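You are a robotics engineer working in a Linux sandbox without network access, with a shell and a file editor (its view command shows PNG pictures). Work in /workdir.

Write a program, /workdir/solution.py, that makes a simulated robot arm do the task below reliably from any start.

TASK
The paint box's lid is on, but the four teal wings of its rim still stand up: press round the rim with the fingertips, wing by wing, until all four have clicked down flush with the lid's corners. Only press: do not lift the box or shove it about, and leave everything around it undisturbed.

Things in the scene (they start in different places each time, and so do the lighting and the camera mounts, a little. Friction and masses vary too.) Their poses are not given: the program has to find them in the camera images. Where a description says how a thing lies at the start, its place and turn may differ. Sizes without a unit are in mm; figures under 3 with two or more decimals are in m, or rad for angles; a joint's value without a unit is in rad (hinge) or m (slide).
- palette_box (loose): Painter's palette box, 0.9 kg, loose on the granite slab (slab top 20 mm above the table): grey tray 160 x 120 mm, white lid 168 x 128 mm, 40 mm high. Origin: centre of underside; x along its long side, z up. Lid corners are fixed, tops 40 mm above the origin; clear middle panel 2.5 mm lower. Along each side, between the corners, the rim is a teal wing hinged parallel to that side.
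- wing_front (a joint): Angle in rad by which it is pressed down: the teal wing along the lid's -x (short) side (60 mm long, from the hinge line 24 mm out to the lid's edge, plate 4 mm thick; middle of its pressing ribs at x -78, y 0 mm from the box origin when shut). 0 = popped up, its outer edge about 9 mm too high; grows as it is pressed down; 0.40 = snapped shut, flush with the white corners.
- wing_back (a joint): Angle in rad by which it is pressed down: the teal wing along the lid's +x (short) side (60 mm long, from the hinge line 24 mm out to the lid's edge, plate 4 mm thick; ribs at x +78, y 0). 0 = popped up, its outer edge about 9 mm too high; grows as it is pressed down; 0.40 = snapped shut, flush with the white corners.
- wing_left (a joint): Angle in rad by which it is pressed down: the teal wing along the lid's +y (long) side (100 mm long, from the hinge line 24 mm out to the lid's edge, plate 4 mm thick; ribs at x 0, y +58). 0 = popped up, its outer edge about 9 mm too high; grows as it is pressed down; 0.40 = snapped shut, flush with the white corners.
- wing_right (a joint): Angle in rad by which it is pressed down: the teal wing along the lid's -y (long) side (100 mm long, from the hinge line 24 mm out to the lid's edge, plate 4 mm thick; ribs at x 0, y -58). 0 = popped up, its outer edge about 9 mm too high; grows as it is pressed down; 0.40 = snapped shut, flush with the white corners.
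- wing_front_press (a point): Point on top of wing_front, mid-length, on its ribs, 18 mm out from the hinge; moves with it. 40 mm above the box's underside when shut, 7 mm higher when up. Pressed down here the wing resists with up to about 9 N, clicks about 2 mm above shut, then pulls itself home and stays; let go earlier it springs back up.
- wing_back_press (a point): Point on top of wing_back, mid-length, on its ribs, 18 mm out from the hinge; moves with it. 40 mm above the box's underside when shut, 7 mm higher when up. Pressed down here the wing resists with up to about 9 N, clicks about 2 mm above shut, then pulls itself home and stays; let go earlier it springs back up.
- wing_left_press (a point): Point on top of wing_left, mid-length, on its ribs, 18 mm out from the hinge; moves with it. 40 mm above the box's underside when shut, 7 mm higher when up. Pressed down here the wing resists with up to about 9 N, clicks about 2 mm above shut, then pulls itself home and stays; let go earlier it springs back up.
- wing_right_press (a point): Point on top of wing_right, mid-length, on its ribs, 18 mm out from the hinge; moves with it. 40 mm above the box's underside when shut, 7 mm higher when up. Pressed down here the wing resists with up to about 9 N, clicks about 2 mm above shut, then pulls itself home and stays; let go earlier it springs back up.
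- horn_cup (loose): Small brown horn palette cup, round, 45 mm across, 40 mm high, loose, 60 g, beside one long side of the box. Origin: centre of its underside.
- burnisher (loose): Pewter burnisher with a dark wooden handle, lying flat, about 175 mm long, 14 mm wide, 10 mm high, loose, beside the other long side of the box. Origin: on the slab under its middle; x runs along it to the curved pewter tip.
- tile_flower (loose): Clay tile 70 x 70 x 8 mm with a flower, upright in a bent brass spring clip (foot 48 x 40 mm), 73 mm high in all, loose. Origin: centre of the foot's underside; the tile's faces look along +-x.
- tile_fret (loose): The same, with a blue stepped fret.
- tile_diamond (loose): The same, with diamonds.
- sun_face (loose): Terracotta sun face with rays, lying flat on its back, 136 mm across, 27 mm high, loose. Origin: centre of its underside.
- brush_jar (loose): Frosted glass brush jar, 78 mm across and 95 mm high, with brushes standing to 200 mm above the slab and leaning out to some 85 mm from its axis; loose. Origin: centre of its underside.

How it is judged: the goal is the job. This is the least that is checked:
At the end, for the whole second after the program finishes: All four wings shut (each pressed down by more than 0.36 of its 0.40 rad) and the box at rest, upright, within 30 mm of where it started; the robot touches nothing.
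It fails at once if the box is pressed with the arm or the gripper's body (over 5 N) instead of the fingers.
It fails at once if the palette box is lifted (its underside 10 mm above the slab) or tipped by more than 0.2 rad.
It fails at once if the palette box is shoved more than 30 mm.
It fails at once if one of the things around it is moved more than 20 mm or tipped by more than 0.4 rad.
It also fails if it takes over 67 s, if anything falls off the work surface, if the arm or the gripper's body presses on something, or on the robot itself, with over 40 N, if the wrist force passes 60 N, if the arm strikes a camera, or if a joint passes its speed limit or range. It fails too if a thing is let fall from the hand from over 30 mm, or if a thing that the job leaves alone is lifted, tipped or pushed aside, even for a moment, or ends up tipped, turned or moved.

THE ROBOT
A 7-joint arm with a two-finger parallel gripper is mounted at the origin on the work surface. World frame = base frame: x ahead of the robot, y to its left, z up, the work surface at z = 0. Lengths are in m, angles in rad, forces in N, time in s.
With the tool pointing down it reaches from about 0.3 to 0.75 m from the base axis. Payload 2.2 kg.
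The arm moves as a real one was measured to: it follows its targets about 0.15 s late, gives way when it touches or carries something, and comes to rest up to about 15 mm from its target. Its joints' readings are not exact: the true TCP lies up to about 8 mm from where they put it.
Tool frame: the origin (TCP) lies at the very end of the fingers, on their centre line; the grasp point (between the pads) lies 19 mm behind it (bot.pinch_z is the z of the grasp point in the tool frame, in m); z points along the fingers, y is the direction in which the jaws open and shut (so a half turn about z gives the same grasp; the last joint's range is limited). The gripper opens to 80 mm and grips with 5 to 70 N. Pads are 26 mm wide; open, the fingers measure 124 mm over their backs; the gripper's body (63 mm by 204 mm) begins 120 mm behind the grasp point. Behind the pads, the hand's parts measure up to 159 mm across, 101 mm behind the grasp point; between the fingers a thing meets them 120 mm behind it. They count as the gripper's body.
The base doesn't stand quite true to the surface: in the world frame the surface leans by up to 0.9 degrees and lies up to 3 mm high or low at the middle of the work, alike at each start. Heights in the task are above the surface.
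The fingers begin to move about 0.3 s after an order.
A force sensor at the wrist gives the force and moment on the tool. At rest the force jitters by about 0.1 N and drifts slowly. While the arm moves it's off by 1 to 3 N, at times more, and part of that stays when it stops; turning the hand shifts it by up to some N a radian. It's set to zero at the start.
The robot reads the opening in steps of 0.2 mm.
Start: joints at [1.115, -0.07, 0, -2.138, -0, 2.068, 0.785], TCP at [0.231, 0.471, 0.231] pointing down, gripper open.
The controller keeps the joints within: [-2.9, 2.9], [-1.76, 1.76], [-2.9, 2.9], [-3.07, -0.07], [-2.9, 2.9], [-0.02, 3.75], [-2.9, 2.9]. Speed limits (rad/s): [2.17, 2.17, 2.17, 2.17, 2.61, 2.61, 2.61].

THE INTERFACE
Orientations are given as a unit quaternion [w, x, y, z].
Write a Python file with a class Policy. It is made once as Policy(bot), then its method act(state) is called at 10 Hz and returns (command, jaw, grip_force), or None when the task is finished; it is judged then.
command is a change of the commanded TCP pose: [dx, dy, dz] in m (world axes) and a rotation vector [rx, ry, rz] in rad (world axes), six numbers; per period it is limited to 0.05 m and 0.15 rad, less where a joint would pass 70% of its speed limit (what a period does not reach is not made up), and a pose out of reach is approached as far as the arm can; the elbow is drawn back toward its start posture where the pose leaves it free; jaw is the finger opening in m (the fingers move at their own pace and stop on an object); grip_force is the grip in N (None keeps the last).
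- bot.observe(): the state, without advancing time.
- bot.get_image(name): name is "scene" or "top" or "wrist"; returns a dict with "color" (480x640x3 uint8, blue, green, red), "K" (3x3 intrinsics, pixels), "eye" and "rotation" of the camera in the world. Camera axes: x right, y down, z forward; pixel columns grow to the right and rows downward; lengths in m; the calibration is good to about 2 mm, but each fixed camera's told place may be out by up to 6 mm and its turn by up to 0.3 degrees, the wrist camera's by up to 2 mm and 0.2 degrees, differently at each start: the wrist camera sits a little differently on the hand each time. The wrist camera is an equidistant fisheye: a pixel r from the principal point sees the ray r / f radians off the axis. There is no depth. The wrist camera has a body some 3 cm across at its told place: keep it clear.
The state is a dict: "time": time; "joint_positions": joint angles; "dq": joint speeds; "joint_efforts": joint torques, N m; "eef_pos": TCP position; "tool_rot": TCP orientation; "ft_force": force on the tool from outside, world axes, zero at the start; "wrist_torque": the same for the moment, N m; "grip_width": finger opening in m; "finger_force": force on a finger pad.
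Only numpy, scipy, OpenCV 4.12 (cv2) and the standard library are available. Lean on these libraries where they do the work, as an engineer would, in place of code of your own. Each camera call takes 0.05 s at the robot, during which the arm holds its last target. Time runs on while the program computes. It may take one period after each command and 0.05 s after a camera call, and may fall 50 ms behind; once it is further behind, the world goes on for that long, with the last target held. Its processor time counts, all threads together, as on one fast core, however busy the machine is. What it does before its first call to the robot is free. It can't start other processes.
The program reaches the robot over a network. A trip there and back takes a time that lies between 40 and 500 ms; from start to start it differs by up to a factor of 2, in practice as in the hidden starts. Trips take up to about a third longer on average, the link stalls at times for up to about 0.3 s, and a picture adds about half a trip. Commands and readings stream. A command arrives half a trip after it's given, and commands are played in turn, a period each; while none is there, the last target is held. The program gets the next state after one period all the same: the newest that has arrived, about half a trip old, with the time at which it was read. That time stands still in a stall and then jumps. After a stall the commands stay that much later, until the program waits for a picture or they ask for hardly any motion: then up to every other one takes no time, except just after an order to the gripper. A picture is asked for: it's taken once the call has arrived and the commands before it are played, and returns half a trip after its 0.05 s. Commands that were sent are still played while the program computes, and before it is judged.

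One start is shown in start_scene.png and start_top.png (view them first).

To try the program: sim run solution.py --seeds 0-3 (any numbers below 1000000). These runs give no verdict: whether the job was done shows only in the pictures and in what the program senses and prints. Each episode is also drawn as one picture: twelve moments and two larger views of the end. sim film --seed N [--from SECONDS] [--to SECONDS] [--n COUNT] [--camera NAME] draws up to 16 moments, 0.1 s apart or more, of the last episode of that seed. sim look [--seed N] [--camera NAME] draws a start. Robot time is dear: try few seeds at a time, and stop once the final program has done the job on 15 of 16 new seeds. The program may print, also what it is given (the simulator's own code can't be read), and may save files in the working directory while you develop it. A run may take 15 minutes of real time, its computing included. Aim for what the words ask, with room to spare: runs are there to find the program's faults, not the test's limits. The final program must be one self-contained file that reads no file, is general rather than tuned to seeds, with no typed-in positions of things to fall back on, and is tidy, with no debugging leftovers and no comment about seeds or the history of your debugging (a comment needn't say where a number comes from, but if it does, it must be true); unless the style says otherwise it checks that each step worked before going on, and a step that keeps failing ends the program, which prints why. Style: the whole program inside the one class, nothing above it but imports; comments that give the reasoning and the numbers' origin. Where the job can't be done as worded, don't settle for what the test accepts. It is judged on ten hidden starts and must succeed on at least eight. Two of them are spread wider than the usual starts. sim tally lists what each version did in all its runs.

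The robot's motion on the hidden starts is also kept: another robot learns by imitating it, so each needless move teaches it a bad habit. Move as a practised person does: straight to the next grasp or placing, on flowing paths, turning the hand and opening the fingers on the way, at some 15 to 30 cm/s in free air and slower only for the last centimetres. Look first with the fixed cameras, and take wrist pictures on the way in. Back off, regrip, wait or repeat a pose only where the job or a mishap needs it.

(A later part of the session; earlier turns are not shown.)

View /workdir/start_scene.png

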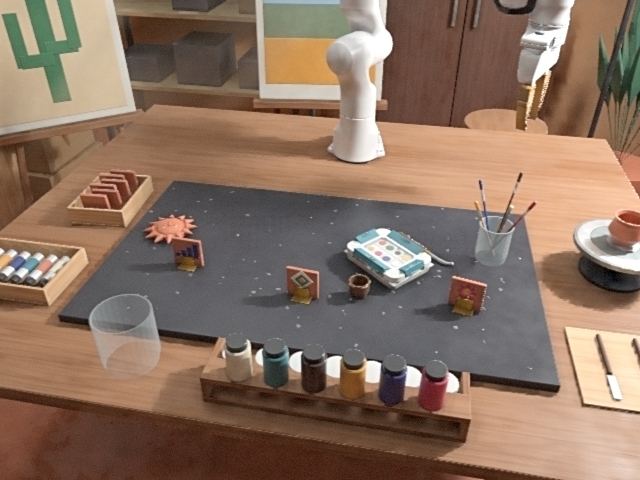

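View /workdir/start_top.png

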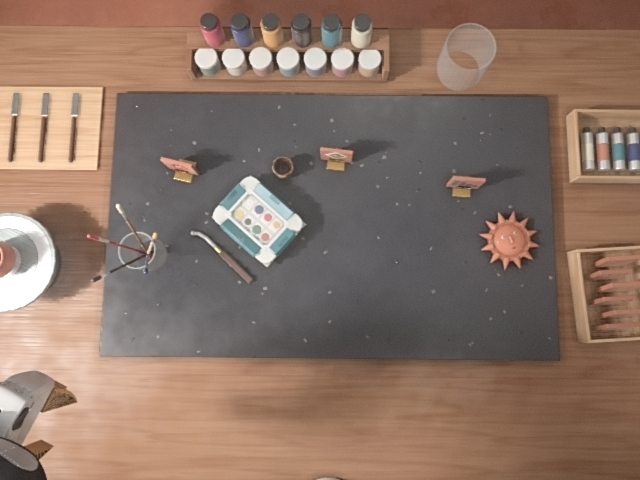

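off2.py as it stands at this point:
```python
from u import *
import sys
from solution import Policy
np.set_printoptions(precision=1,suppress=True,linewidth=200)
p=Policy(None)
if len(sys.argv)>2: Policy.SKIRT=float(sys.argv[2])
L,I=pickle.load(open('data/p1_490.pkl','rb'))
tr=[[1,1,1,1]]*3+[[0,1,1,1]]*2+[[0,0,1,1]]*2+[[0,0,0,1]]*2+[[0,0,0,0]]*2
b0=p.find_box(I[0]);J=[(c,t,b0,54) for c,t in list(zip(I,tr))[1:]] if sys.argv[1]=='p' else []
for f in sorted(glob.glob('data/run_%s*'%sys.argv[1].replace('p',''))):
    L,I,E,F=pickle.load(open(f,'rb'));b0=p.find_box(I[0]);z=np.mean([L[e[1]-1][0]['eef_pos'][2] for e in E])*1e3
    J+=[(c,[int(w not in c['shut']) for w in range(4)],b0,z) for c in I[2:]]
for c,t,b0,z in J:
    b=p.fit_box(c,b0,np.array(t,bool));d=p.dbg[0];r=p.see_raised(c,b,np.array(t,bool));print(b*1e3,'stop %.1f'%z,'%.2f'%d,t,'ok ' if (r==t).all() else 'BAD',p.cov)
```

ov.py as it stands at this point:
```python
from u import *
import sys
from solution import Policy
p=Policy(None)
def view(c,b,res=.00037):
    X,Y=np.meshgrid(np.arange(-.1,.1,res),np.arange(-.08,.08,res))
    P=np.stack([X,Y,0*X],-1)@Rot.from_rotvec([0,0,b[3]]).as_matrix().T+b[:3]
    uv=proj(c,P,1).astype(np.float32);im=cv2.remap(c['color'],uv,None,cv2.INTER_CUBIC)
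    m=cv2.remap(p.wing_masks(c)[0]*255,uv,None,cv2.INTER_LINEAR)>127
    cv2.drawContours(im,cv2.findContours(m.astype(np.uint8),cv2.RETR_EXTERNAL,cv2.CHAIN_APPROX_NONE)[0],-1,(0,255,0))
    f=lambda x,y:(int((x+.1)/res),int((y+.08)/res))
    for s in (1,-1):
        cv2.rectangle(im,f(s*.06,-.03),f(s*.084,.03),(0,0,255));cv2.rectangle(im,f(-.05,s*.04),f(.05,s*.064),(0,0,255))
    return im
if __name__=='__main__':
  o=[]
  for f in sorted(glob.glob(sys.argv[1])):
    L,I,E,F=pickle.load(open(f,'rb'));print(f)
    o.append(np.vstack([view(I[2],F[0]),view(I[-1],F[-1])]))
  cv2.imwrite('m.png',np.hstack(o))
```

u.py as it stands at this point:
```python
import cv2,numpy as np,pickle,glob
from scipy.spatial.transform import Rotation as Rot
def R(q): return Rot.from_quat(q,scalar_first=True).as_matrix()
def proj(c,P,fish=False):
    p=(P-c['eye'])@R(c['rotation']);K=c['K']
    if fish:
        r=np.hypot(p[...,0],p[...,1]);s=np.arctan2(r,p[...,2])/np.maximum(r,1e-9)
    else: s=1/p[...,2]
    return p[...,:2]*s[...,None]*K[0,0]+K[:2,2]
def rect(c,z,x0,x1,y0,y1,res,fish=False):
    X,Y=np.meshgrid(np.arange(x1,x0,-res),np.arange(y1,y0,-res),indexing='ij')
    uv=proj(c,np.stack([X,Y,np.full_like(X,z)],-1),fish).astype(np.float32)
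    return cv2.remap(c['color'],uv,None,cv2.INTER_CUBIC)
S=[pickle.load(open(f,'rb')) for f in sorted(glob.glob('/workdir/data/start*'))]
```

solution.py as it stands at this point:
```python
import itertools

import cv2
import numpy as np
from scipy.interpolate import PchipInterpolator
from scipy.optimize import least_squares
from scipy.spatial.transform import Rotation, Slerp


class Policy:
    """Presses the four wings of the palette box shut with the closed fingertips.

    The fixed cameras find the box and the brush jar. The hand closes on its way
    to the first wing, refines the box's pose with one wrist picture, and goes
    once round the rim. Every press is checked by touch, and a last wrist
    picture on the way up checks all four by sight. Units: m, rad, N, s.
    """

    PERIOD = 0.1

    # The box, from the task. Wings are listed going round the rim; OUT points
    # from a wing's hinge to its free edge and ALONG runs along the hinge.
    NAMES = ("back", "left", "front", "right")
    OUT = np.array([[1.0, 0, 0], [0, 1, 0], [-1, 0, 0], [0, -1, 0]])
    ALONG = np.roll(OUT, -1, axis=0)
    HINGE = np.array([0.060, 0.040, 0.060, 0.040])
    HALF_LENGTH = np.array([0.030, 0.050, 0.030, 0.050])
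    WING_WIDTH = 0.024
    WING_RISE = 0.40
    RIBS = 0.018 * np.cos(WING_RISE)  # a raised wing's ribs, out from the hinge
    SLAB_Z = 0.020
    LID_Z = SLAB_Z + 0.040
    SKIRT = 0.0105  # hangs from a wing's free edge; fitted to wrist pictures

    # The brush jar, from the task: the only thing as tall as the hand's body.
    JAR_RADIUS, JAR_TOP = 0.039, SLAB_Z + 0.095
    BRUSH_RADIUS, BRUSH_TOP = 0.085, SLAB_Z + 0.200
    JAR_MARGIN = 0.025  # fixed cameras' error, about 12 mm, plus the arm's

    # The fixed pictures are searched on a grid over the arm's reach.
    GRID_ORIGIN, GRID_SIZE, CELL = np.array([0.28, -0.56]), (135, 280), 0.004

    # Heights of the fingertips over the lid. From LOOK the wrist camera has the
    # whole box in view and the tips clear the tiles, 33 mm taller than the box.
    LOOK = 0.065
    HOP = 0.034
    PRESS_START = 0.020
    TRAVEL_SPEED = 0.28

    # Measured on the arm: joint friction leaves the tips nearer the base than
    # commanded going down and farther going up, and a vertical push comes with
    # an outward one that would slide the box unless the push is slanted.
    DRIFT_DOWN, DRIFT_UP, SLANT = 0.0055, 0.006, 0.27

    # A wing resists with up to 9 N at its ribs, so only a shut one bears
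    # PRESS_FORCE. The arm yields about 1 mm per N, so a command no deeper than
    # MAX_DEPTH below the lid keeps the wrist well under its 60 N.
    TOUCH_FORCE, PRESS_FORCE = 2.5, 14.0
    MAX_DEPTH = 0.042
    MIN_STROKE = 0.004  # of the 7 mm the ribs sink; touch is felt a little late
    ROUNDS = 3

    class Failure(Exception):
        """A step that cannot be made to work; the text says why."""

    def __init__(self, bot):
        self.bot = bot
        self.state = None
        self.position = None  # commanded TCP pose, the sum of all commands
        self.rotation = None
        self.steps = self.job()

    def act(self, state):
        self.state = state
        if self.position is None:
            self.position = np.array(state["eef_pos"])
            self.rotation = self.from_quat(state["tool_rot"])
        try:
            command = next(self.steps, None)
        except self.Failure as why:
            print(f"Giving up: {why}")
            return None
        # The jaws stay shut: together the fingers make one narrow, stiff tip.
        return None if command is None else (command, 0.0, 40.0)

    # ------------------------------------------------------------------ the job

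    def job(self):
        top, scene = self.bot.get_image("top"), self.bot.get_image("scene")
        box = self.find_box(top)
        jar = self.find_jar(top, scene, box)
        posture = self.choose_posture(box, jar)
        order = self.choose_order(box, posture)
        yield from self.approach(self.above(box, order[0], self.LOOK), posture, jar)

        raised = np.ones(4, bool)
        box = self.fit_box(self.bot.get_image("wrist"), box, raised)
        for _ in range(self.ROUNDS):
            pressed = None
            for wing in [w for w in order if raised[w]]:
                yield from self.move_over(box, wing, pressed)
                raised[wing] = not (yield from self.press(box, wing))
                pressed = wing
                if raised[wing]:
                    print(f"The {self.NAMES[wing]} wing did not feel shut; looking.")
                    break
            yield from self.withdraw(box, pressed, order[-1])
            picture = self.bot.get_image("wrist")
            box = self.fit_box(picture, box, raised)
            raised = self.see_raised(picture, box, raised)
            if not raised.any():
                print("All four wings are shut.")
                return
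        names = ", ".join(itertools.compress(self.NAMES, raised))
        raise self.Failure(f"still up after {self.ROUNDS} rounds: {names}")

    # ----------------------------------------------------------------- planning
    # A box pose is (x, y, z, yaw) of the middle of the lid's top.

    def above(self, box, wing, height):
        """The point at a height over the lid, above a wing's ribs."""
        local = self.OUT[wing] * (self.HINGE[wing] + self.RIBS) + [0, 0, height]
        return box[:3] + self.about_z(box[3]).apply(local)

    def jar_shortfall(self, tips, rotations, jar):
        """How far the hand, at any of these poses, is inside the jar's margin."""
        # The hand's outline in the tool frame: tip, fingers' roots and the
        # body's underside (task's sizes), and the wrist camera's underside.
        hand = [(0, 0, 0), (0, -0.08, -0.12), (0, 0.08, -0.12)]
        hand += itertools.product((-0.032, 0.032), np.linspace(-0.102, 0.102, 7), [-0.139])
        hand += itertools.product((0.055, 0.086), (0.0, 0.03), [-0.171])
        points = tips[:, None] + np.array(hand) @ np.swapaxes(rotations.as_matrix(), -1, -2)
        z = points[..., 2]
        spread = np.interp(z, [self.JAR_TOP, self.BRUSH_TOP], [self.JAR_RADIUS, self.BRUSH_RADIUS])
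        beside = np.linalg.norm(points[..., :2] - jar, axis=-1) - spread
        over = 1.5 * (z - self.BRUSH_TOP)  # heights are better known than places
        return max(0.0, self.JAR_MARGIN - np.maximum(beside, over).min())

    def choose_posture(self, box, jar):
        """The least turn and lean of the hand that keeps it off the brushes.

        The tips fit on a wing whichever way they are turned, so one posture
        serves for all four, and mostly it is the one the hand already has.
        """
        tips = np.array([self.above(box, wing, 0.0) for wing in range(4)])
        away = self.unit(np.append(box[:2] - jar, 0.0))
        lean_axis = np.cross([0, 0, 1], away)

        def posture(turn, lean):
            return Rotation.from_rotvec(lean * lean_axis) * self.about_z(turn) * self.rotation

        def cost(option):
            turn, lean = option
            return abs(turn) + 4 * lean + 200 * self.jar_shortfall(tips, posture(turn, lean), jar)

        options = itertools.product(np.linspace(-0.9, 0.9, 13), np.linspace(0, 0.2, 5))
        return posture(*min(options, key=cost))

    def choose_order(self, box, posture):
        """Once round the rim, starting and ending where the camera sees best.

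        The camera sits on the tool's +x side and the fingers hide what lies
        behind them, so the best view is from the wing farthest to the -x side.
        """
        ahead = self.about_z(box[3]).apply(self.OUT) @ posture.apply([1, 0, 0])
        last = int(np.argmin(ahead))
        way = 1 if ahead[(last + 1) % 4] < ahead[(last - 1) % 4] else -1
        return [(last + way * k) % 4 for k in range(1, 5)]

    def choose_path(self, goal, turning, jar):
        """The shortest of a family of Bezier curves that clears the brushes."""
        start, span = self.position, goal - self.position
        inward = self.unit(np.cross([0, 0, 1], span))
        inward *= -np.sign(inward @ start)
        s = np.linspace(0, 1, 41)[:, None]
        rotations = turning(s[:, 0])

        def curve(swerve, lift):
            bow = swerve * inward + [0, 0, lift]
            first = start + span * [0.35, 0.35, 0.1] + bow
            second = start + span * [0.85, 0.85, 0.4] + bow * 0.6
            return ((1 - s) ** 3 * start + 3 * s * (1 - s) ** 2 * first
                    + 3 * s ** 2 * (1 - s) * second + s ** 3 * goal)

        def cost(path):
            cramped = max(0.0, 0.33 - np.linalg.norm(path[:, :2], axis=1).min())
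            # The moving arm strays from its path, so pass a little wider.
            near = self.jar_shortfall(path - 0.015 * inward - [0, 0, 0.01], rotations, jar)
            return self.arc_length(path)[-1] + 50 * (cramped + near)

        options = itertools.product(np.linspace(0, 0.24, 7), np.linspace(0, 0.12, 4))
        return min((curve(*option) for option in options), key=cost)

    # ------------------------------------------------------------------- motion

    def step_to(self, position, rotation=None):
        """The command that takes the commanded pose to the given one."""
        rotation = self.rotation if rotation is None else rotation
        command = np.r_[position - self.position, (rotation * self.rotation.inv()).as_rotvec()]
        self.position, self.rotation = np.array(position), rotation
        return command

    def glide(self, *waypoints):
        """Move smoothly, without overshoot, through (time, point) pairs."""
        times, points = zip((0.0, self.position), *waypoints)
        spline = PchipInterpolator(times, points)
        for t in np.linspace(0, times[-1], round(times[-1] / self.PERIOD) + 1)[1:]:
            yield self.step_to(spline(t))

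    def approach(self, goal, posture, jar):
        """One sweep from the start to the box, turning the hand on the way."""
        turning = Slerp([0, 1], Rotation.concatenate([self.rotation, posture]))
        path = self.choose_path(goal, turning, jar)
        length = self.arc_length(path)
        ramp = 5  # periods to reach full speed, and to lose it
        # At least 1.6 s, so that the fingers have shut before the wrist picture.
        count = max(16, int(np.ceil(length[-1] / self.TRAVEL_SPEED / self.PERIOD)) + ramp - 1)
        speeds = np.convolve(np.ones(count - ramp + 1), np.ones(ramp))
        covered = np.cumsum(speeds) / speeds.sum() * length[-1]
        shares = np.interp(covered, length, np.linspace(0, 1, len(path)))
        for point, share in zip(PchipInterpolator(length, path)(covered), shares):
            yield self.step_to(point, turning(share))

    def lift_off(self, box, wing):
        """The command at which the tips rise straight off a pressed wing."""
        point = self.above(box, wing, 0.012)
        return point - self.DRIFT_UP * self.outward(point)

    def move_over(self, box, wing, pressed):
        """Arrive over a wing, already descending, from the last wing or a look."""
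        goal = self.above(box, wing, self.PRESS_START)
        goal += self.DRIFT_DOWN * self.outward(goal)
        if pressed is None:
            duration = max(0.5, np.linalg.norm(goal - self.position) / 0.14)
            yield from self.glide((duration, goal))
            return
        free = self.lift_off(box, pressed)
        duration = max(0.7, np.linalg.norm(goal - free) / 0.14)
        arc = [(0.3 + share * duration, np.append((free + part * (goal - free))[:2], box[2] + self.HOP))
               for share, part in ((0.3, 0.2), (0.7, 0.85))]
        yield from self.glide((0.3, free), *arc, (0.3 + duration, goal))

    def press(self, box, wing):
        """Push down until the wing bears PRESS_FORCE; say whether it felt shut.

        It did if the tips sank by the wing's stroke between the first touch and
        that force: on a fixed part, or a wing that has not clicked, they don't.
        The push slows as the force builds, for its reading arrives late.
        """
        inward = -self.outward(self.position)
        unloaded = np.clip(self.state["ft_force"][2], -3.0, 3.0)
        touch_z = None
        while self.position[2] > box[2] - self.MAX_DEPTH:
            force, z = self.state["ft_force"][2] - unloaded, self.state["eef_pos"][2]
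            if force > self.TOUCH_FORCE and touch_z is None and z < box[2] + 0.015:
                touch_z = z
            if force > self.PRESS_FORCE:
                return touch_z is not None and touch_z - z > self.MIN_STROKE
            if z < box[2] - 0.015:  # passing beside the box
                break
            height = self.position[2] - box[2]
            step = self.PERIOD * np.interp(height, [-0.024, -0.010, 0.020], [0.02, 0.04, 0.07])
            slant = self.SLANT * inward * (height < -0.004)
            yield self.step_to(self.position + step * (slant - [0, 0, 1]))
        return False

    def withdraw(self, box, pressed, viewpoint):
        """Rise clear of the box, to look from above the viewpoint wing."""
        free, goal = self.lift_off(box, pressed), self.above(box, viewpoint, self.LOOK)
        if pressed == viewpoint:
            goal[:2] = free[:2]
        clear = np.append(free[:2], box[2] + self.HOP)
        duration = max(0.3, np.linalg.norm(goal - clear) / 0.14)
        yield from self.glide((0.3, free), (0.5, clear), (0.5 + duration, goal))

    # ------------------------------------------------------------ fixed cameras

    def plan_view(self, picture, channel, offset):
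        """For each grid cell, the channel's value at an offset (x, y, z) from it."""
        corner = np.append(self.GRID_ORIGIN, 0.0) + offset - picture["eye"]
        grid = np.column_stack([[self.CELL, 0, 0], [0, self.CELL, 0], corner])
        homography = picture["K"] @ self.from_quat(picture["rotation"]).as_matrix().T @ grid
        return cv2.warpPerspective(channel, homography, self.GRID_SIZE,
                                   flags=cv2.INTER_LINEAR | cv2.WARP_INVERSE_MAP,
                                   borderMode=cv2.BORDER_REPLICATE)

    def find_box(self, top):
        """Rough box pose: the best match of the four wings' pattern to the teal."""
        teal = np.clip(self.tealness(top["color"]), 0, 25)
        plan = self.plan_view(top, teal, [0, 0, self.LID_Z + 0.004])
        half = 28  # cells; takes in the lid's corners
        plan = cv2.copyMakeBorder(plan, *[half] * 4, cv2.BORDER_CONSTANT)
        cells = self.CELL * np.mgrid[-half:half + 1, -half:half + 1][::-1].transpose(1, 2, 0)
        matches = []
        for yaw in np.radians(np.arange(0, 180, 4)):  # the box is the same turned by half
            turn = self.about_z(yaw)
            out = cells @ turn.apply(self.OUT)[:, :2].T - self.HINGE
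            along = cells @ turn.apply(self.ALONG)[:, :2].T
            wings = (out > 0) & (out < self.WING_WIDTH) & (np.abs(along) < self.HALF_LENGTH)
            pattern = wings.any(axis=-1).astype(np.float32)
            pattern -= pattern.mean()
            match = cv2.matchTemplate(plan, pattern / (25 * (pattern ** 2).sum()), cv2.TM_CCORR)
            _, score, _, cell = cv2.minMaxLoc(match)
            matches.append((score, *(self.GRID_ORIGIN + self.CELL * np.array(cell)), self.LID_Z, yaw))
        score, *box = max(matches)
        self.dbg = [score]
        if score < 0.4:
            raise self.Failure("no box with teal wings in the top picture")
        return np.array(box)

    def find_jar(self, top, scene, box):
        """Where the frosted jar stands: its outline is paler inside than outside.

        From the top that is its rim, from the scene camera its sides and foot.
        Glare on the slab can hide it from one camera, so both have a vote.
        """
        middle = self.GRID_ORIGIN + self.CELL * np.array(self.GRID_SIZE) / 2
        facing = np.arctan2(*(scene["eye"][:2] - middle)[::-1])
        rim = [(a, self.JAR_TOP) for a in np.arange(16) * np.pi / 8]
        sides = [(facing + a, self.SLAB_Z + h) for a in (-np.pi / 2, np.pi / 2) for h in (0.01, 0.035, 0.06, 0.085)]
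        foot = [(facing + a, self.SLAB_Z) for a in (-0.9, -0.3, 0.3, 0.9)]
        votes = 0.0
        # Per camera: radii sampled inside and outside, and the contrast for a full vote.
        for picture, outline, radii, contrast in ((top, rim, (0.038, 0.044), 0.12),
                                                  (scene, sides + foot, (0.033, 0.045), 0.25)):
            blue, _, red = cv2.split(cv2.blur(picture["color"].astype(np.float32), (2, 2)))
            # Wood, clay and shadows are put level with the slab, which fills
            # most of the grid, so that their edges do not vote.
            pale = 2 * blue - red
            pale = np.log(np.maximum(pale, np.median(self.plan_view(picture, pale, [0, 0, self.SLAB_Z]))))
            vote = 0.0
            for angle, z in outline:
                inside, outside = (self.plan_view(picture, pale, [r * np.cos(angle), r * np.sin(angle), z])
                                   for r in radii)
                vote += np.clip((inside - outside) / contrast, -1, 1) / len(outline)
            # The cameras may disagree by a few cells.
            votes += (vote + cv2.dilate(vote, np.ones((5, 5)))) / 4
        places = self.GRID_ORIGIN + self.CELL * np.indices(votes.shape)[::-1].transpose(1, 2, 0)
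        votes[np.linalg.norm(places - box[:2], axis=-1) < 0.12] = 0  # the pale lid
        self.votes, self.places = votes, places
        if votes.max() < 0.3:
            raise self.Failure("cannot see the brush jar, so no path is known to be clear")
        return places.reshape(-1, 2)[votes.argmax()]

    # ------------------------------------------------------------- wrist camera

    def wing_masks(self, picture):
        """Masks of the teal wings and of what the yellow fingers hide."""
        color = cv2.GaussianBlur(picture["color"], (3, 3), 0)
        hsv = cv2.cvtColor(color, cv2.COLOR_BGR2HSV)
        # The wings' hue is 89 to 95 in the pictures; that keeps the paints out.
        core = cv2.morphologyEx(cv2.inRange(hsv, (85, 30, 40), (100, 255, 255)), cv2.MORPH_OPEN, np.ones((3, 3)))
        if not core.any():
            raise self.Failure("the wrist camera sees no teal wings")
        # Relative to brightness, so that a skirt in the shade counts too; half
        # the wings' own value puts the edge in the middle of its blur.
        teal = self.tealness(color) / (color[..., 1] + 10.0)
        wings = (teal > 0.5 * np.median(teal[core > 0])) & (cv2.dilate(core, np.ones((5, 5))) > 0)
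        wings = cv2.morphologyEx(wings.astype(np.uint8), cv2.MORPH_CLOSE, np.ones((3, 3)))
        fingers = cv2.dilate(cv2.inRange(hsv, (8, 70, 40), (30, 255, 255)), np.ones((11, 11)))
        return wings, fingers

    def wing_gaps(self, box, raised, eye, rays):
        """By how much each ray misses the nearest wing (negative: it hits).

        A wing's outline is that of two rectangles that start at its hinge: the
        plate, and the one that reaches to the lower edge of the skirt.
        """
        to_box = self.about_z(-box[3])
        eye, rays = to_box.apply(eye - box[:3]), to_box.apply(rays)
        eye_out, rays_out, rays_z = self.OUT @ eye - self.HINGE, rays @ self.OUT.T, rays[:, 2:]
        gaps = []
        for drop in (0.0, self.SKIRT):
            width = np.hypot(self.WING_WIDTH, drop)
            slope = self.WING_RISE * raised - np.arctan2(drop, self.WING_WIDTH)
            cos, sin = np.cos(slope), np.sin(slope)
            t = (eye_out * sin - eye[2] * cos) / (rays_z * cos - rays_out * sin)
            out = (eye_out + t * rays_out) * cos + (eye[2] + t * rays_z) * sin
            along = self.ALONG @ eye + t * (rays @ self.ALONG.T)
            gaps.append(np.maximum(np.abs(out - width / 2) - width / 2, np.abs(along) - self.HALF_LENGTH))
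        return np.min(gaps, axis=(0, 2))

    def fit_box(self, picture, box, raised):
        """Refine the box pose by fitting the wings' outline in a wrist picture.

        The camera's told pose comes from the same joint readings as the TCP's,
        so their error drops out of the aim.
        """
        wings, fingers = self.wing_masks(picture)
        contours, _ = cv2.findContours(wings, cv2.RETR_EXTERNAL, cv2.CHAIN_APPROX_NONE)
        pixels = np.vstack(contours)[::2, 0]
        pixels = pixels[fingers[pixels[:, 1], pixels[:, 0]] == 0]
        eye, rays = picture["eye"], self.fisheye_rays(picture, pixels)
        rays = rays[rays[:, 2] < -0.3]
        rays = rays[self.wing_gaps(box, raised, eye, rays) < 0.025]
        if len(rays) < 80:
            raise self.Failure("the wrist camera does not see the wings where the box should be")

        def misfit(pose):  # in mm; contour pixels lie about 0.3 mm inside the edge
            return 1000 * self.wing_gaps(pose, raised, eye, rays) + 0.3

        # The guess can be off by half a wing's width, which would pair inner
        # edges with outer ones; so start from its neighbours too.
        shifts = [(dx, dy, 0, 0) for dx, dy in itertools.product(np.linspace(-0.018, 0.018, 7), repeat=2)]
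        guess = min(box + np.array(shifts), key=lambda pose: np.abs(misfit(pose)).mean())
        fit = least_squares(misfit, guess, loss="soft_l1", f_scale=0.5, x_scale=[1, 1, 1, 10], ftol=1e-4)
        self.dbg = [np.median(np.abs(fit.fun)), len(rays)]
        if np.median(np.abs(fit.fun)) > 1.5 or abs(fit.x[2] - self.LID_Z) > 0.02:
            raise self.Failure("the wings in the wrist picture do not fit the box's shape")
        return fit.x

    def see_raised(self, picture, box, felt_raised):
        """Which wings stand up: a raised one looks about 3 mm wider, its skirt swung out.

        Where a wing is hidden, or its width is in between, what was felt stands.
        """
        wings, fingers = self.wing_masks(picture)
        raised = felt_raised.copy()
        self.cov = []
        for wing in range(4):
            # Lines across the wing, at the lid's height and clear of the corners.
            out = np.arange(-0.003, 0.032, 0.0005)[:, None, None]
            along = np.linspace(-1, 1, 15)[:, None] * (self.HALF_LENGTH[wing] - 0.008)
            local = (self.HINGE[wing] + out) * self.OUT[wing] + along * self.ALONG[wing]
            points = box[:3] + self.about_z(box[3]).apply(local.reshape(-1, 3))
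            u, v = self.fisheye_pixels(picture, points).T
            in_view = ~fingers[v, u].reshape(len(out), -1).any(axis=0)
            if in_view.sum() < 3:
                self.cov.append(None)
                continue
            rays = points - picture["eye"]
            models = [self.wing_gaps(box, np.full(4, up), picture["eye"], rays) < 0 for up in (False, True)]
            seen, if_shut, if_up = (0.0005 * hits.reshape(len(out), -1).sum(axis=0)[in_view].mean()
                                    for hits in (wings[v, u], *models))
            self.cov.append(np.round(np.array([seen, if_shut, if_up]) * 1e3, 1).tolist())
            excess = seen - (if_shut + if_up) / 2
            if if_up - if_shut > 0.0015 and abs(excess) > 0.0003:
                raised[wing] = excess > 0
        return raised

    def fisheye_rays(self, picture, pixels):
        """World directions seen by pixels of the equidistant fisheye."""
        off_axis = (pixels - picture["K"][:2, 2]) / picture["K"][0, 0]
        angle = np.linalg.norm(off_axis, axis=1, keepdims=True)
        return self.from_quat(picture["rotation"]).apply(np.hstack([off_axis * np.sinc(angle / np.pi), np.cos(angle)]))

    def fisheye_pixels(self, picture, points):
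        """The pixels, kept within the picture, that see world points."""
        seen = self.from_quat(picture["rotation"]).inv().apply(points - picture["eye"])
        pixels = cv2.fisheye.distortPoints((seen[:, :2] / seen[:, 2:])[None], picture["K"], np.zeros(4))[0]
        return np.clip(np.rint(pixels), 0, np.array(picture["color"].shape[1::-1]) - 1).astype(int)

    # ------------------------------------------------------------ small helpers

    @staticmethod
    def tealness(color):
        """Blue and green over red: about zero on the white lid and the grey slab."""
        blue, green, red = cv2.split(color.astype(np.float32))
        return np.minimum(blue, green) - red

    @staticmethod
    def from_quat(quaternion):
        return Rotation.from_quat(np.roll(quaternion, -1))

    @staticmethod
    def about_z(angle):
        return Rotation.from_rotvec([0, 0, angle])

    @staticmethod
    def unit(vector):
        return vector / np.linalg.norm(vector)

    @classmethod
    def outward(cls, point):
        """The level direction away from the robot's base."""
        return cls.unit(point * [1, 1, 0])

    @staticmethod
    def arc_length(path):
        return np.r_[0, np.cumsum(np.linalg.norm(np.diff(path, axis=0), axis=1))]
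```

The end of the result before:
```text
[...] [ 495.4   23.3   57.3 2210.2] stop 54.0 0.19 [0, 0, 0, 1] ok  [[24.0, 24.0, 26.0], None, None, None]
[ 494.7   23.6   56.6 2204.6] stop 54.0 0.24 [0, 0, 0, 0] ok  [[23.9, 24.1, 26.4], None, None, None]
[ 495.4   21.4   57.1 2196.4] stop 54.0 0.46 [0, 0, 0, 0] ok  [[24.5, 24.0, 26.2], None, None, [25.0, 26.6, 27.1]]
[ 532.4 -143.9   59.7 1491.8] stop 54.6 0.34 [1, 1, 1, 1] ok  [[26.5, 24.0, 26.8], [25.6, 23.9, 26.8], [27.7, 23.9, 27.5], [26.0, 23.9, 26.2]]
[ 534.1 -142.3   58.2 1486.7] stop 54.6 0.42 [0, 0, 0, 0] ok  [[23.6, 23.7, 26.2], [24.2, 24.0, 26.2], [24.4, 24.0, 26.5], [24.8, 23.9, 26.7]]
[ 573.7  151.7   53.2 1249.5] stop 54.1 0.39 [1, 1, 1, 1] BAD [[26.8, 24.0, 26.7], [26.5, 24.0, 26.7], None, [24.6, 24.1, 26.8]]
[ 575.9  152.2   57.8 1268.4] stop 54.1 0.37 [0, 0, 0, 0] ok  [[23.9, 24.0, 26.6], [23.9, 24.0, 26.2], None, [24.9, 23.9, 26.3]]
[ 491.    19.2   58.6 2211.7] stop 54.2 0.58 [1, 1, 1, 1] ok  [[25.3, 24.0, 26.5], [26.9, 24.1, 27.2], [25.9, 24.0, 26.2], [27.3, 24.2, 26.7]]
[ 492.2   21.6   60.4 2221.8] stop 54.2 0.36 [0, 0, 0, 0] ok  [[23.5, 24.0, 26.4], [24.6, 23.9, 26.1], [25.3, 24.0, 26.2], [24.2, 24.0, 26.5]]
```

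```bash
cd /workdir; python3 - <<'E'
s=open('solution.py').read()
a=s.index("        # The wings' hue is 89");b=s.index("        fingers = cv2.dilate")
s=s[:a]+'''        # The wings' hue is 89 to 95 in the pictures; that keeps the paints out.
        core = cv2.morphologyEx(cv2.inRange(hsv, (84, 30, 25), (102, 255, 255)), cv2.MORPH_OPEN, np.ones((3, 3)))
        # Half the tealness found nearby puts an edge in the middle of its blur,
        # on a skirt in the shade as well as on a lit plate.
        teal, nearby = self.tealness(color), np.ones((5, 5))
        wings = (teal > np.maximum(6, cv2.dilate(teal, nearby) / 2)) & (cv2.dilate(core, nearby) > 0)
        wings = cv2.morphologyEx(wings.astype(np.uint8), cv2.MORPH_CLOSE, nearby)
        if not wings.any():
            raise self.Failure("the wrist camera sees no teal wings")
'''+s[b:]
open('solution.py','w').write(s)
E
python3 off2.py p 0.0115; python3 ov.py 'data/run_a*'
```

View /workdir/m.png

```text
[ 490.5   20.2   62.5 2210.8] stop 54.0 0.37 [1, 1, 1, 1] ok  [[26.3, 25.2, 26.7], None, [28.5, 23.9, 29.2], [26.2, 24.2, 26.7]]
[ 490.    22.2   61.3 2214. ] stop 54.0 0.28 [1, 1, 1, 1] ok  [[26.3, 24.6, 26.6], None, [29.8, 24.0, 30.8], [26.3, 24.0, 26.5]]
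[ 490.    23.5   59.7 2207.9] stop 54.0 0.27 [0, 1, 1, 1] ok  [None, None, [31.4, 23.9, 31.7], [26.5, 24.8, 26.9]]
[ 491.5   21.1   57.6 2190.2] stop 54.0 0.35 [0, 1, 1, 1] ok  [[23.0, 23.9, 26.4], None, [26.4, 23.9, 27.2], [25.4, 23.9, 26.3]]
[ 491.9   22.2   57.1 2196.3] stop 54.0 0.50 [0, 0, 1, 1] BAD [[22.9, 23.9, 26.4], None, [27.8, 23.9, 28.2], [24.6, 24.0, 26.3]]
[ 495.4   22.2   57.6 2201. ] stop 54.0 0.47 [0, 0, 1, 1] ok  [[23.0, 24.0, 27.5], [23.5, 24.0, 28.0], [25.3, 24.0, 26.0], [26.3, 24.1, 26.6]]
[ 495.4   22.7   57.3 2202.9] stop 54.0 0.43 [0, 0, 0, 1] ok  [[23.0, 24.2, 28.8], [23.4, 24.0, 29.1], [23.1, 24.0, 26.2], [26.2, 24.2, 26.7]]
[ 495.8   23.3   57.5 2213.8] stop 54.0 0.16 [0, 0, 0, 1] ok  [[23.1, 23.9, 26.4], None, None, None]
[ 495.1   23.6   56.3 2207.8] stop 54.0 0.27 [0, 0, 0, 0] ok  [[23.1, 24.0, 26.0], None, None, None]
[ 495.4   21.3   56.2 2194.5] stop 54.0 0.47 [0, 0, 0, 0] ok  [[23.3, 24.0, 26.0], None, None, [25.3, 26.5, 26.5]]
[ 532.4 -144.3   57.8 1488.9] stop 54.6 0.33 [1, 1, 1, 1] ok  [[26.1, 24.0, 26.5], [25.9, 23.9, 26.1], [27.4, 24.0, 27.7], [25.3, 24.0, 26.2]]
[ 533.8 -142.2   56.9 1487.2] stop 54.6 0.38 [0, 0, 0, 0] ok  [[23.3, 24.0, 26.3], [23.4, 23.9, 26.2], [23.5, 23.8, 26.2], [23.5, 24.0, 26.3]]
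[ 574.3  151.1   54.  1255.6] stop 54.1 0.28 [1, 1, 1, 1] ok  [[26.5, 24.1, 26.2], [26.1, 23.7, 26.6], None, [26.4, 23.8, 26.5]]
[ 575.9  152.7   56.5 1269.7] stop 54.1 0.36 [0, 0, 0, 0] ok  [[23.9, 23.9, 26.8], [23.8, 24.0, 26.3], None, [23.5, 24.0, 26.3]]
[ 490.5   19.4   56.8 2211.7] stop 54.2 0.45 [1, 1, 1, 1] ok  [[25.3, 24.0, 26.5], [26.3, 24.0, 27.0], [25.3, 24.0, 26.1], [26.6, 24.1, 26.6]]
[ 492.    21.6   58.9 2219.9] stop 54.2 0.50 [0, 0, 0, 0] ok  [[22.8, 24.2, 26.2], [23.4, 24.1, 26.2], [23.8, 24.1, 26.2], [23.2, 23.9, 26.2]]
data/run_a_26290.pkl
data/run_a_85298.pkl
data/run_a_85344.pkl
```

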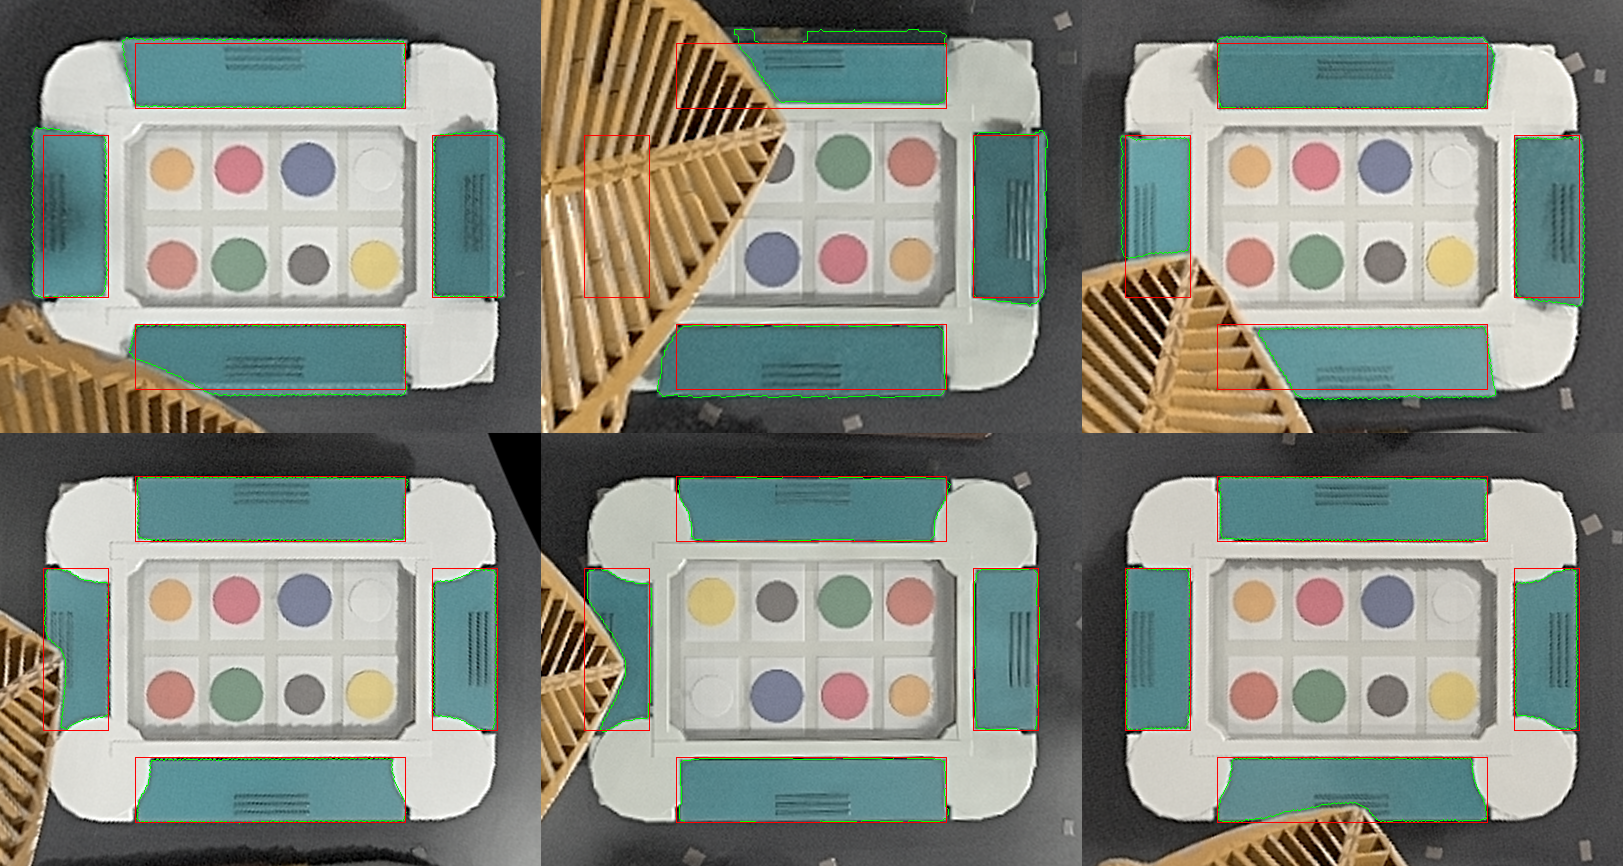

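```bash
cd /workdir; python3 - <<'E'
s=open('solution.py').read()
s=s.replace("SKIRT = 0.0105","SKIRT = 0.0115")
s=s.replace("""            excess = seen - (if_shut + if_up) / 2
""","""            # The mask makes a wing about 0.6 mm narrower than it is (measured).
            excess = seen + 0.0006 - (if_shut + if_up) / 2
""")
s=s.replace("""        box = self.fit_box(self.bot.get_image("wrist"), box, raised)
""","""        box, _ = yield from self.look(box, raised, order[-1])
""")
s=s.replace("""            picture = self.bot.get_image("wrist")
            box = self.fit_box(picture, box, raised)
""","""            box, picture = yield from self.look(box, raised, order[-1])
""")
s=s.replace("""    # ----------------------------------------------------------------- planning
""",'''    def look(self, box, raised, viewpoint):
        """The box's pose from a wrist picture, and that picture.

        Only if the picture won't do does the hand go to the best view for another.
        """
        for tries_left in reversed(range(self.TRIES)):
            picture = self.bot.get_image("wrist")
            try:
                return self.fit_box(picture, box, raised), picture
            except self.Failure as why:
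                if not tries_left:
                    raise
                print(f"Looking again: {why}.")
            yield from self.glide((1.0, self.above(box, viewpoint, self.LOOK)))

    # ----------------------------------------------------------------- planning
''')
s=s.replace("ROUNDS","TRIES")
s=s.replace("""        touch_z = None
        while self.position[2] > box[2] - self.MAX_DEPTH:
            force, z = self.state["ft_force"][2] - unloaded, self.state["eef_pos"][2]
            if force > self.TOUCH_FORCE and touch_z is None and z < box[2] + 0.015:
                touch_z = z
""","""        touch_z, before = None, self.state
        while self.position[2] > box[2] - self.MAX_DEPTH:
            force, z = self.state["ft_force"][2] - unloaded, self.state["eef_pos"][2]
            if force > self.TOUCH_FORCE and touch_z is None and z < box[2] + 0.018:
                # A stall of the link can hide the stroke; then count from
                # before it, and leave the last word to the picture.
                stalled = self.state["time"] - before["time"] > 1.7 * self.PERIOD
                touch_z = before["eef_pos"][2] if stalled else z
            before = self.state
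""")
open('solution.py','w').write(s)
E
cat > x_away.py <<'E'
    def see_raised(s,p,b,f):
        r=super().see_raised(p,b,f);print('see',r*1,s.cov);return r
    def job(s):
        p0=s.position.copy()
        yield from super().job()
        print('job end',s.state['time'])
        yield from s.glide((0.8,s.position+[0,0,.17]),(1.8,np.array([.3,.25,.32])),(2.3,p0+[0,0,.05]),(2.6,p0+[0,0,.05]))
        s.bot.get_image('top')
E
cat > moved.py <<'E'
from u import *
import sys
from solution import Policy
p=Policy(None);o=[]
for f in sorted(glob.glob(sys.argv[1])):
    L,I,E,F=pickle.load(open(f,'rb'));a,b=I[0],I[-1];B=p.find_box(a)
    A,C=[rect(c,.045,B[0]-.06,B[0]+.06,B[1]-.06,B[1]+.06,.00025) for c in (a,b)]
    sat=lambda i:cv2.cvtColor(i,cv2.COLOR_BGR2LAB)[...,1].astype(np.float32)
    _,v,_,l=cv2.minMaxLoc(cv2.matchTemplate(sat(C),sat(A)[130:-130,130:-130],cv2.TM_CCOEFF_NORMED))
    print(f,'box moved x,y mm',-(np.array(l[::-1])-130)*.25,'%.2f'%v)
    o.append(np.clip(cv2.absdiff(a['color'],b['color']).astype(int)*3,0,255).astype(np.uint8)[80:380])
while len(o)%3:o.append(o[0]*0)
cv2.imwrite('m.png',np.vstack([np.hstack(o[k:k+3]) for k in range(0,len(o),3)]))
E
python3 mkdev.py b x_away.py; sim run dev.py --seeds 25,43,105,5,37
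cp x_away.py x_fault.py; cat >> x_fault.py <<'E'
    def press(s,box,w):
        s.n=getattr(s,'n',0)+1
        if s.n==2:
            print('INJECT: skipped press, claimed shut',w);return True
        if s.n==3:
            print('INJECT: weak press',w);s.MAX_DEPTH=0.006
        ok=yield from Base.press(s,box,w);s.MAX_DEPTH=Base.MAX_DEPTH;print(w,ok);return ok
E
python3 mkdev.py f x_fault.py; sim run dev.py --seeds 3; python3 moved.py 'data/run_[bf]*'
```

View /workdir/m.png

```text
seed 25: ran (17.44 s)
  peaks (forces smoothed over 0.04 s; joint_speed as a share of its limit): {'wrist_N': 22.78, 'joint_speed': 0.61}
  printed:
    jar [ 0.5   -0.428] posture [0. 0. 0.]
    fit [ 618.4 -213.3   60.4 1240.5] change [  2.4 -13.3   0.4 -16.2]
    1 True touch: rad -3.8 tan -1.1 out 3.8 z 3.3 | stop z -6.3 F [-7.6 -0.6 23. ] depth 24
    0 True touch: rad 0.2 tan 3.4 out 3.4 z 3.3 | stop z -5.1 F [-3.5  2.3 15.9] depth 26
    3 True touch: rad -0.2 tan 2.5 out -0.2 z 3.0 | stop z -5.1 F [-1.4  0.6 18.3] depth 32
    2 True touch: rad 48.8 tan 54.1 out -54.0 z 34.2 | stop z -6.1 F [-5.   0.8 20.1] depth 28
    fit [ 620.7 -212.7   58.4 1234.7] change [ 2.3  0.7 -2.  -5.7]
    see [0 0 0 0] [[23.3, 23.9, 26.1], [23.6, 23.9, 26.2], None, [23.6, 23.9, 26.2]]
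    All four wings are shut.
    job end 12.8167
    tag 47475
seed 43: ran (16.92 s)
  peaks (forces smoothed over 0.04 s; joint_speed as a share of its limit): {'wrist_N': 22.91, 'joint_speed': 0.47}
  printed:
    jar [ 0.508 -0.416] posture [0.   0.   0.15]
    fit [ 490.5 -222.6   60.6 2817.2] change [  2.5 -10.6   0.6 -45.1]
    0 True touch: rad -0.3 tan 1.0 out 0.2 z 0.8 | stop z -6.3 F [-4.4  1.1 20. ] depth 26
    3 True touch: rad -1.9 tan -2.1 out -1.8 z 2.5 | stop z -6.0 F [-2.9  1.8 17.2] depth 28
    2 True touch: rad -1.5 tan 0.1 out -1.5 z 2.2 | stop z -6.2 F [-5.8  1.7 24.4] depth 26
    1 True touch: rad -0.6 tan 2.9 out -2.9 z 0.5 | stop z -6.5 F [-3.4 -0.2 15.3] depth 26
    fit [ 492.6 -219.6   59.3 2818. ] change [ 2.   2.9 -1.3  0.8]
    see [0 0 0 0] [[23.3, 24.0, 26.5], [23.6, 23.9, 26.4], [23.4, 24.0, 26.5], [23.0, 24.0, 26.5]]
    All four wings are shut.
    job end 12.4667
    tag 75302
seed 105: ran (15.67 s)
  peaks (forces smoothed over 0.04 s; joint_speed as a share of its limit): {'wrist_N': 19.23, 'joint_speed': 0.57}
  printed:
    jar [0.572 0.36 ] posture [0.1  0.01 0.15]
    fit [606.5 142.3  58.  297. ] change [ -1.5 -17.7  -2.   17.7]
    2 True touch: rad -1.3 tan -1.9 out 1.5 z 4.1 | stop z -3.8 F [-2.2 -1.2 18.3] depth 22
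    1 True touch: rad 0.7 tan 2.8 out 2.7 z 3.8 | stop z -3.7 F [-2.2 -0.3 20.9] depth 24
    0 True touch: rad 2.9 tan 2.0 out 3.0 z 5.7 | stop z -3.6 F [-0.1 -0.6 20.2] depth 24
    3 True touch: rad -0.1 tan 0.7 out -0.7 z 4.2 | stop z -4.4 F [-4.5 -3.1 16.2] depth 24
    fit [606.5 144.1  58.1 294.1] change [ 0.   1.8  0.1 -2.8]
    see [0 0 0 0] [[23.3, 24.0, 26.2], [23.2, 23.9, 26.2], [23.8, 23.9, 27.2], [23.4, 24.0, 26.2]]
    All four wings are shut.
    job end 10.9917
    tag 30528
seed 5: ran (15.29 s, 0.05 s of it while the program computed)
  peaks (forces smoothed over 0.04 s; joint_speed as a share of its limit): {'wrist_N': 23.37, 'joint_speed': 0.46}
  printed:
    jar [ 0.452 -0.412] posture [ 0.  0. -0.]
    fit [456.9 231.9  57.1 123.6] change [  4.9  -4.1  -2.9 -16. ]
    2 True touch: rad 0.8 tan -1.7 out -1.3 z 3.7 | stop z -3.7 F [-3.4 -1.6 19.9] depth 24
    1 True touch: rad -0.4 tan -3.2 out -3.2 z 4.5 | stop z -3.8 F [-5.8 -3.1 24.1] depth 24
    0 True touch: rad -0.8 tan -3.7 out 0.5 z 5.2 | stop z -3.2 F [-3.5 -2.3 16.8] depth 24
    3 True touch: rad -0.5 tan 0.6 out -0.3 z 3.6 | stop z -3.8 F [-4.  -3.2 20.6] depth 24
    fit [456.9 234.6  56.1 129.3] change [ 0.1  2.7 -1.   5.7]
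    see [0 0 0 0] [[23.4, 24.0, 26.3], [23.2, 23.9, 26.2], [23.1, 24.0, 27.7], [23.6, 23.8, 26.2]]
    All four wings are shut.
    job end 10.7917
    tag 37955
seed 37: ran (15.29 s)
  peaks (forces smoothed over 0.04 s; joint_speed as a share of its limit): {'wrist_N': 21.15, 'joint_speed': 0.47}
  printed:
    jar [0.42  0.396] posture [0. 0. 0.]
    fit [605.5 105.6  55.  876.3] change [  1.5  -6.4  -5.  -31.2]
    3 True touch: rad -1.4 tan -2.3 out 0.8 z 9.9 | stop z -0.0 F [-3.3 -2.8 22.5] depth 19
    0 True touch: rad -0.6 tan 3.8 out 2.0 z 7.5 | stop z -0.5 F [-4.7  0.7 22.2] depth 22
    1 True touch: rad -0.5 tan 2.3 out 2.1 z 7.8 | stop z -0.9 F [-6.5 -1.2 24.2] depth 22
    2 True touch: rad -1.0 tan 0.7 out 0.3 z 8.0 | stop z -0.8 F [-3.6 -1.8 17.1] depth 22
    fit [607.  108.2  57.3 888. ] change [ 1.5  2.5  2.3 11.6]
    see [0 0 0 0] [[23.7, 24.0, 26.1], [23.1, 24.0, 26.2], None, [23.2, 24.0, 26.2]]
    All four wings are shut.
    job end 10.9333
    tag 76629
seed 5 drawn, picture: /workdir/pics/film_33_5.png
seed 25 drawn, picture: /workdir/pics/film_33_25.png
seed 37 drawn, picture: /workdir/pics/film_33_37.png
seed 43 drawn, picture: /workdir/pics/film_33_43.png
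seed 105 drawn, picture: /workdir/pics/film_33_105.png
5 run
seed 3: ran (20.23 s)
  peaks (forces smoothed over 0.04 s; joint_speed as a share of its limit): {'wrist_N': 22.8, 'joint_speed': 0.42}
  printed:
    jar [ 0.504 -0.432] posture [ 0.  0. -0.]
    fit [ 490.   -98.8   60.7 1133. ] change [-2.  -6.8  0.7 16. ]
    1 True
    INJECT: skipped press, claimed shut 0
    INJECT: weak press 3
    3 False
    The right wing did not feel shut; looking.
    fit [ 489.8  -96.9   58.1 1134.8] change [-0.2  1.9 -2.6  1.8]
    see [1 0 1 1] [[25.0, 24.0, 26.3], [23.5, 23.8, 26.3], None, [24.5, 24.0, 26.2]]
    0 True
    3 True
    2 True
    fit [ 490.5  -98.6   58.9 1120.3] change [  0.7  -1.7   0.8 -14.5]
    see [0 0 0 0] [[23.4, 23.8, 26.2], [23.4, 23.9, 26.3], None, [23.5, 24.0, 26.3]]
    All four wings are shut.
    job end 15.7667
    tag 60315
seed 3 drawn, picture: /workdir/pics/film_34_3.png
1 run
data/run_b_30528.pkl box moved x,y mm [0.25 0.25] 1.00
data/run_b_37955.pkl box moved x,y mm [0.5 1. ] 1.00
data/run_b_47475.pkl box moved x,y mm [1.25 0.  ] 1.00
data/run_b_75302.pkl box moved x,y mm [1.5 0. ] 1.00
data/run_b_76629.pkl box moved x,y mm [1.5 1.5] 0.99
data/run_f_60315.pkl box moved x,y mm [ 0.75 -1.5 ] 1.00
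```

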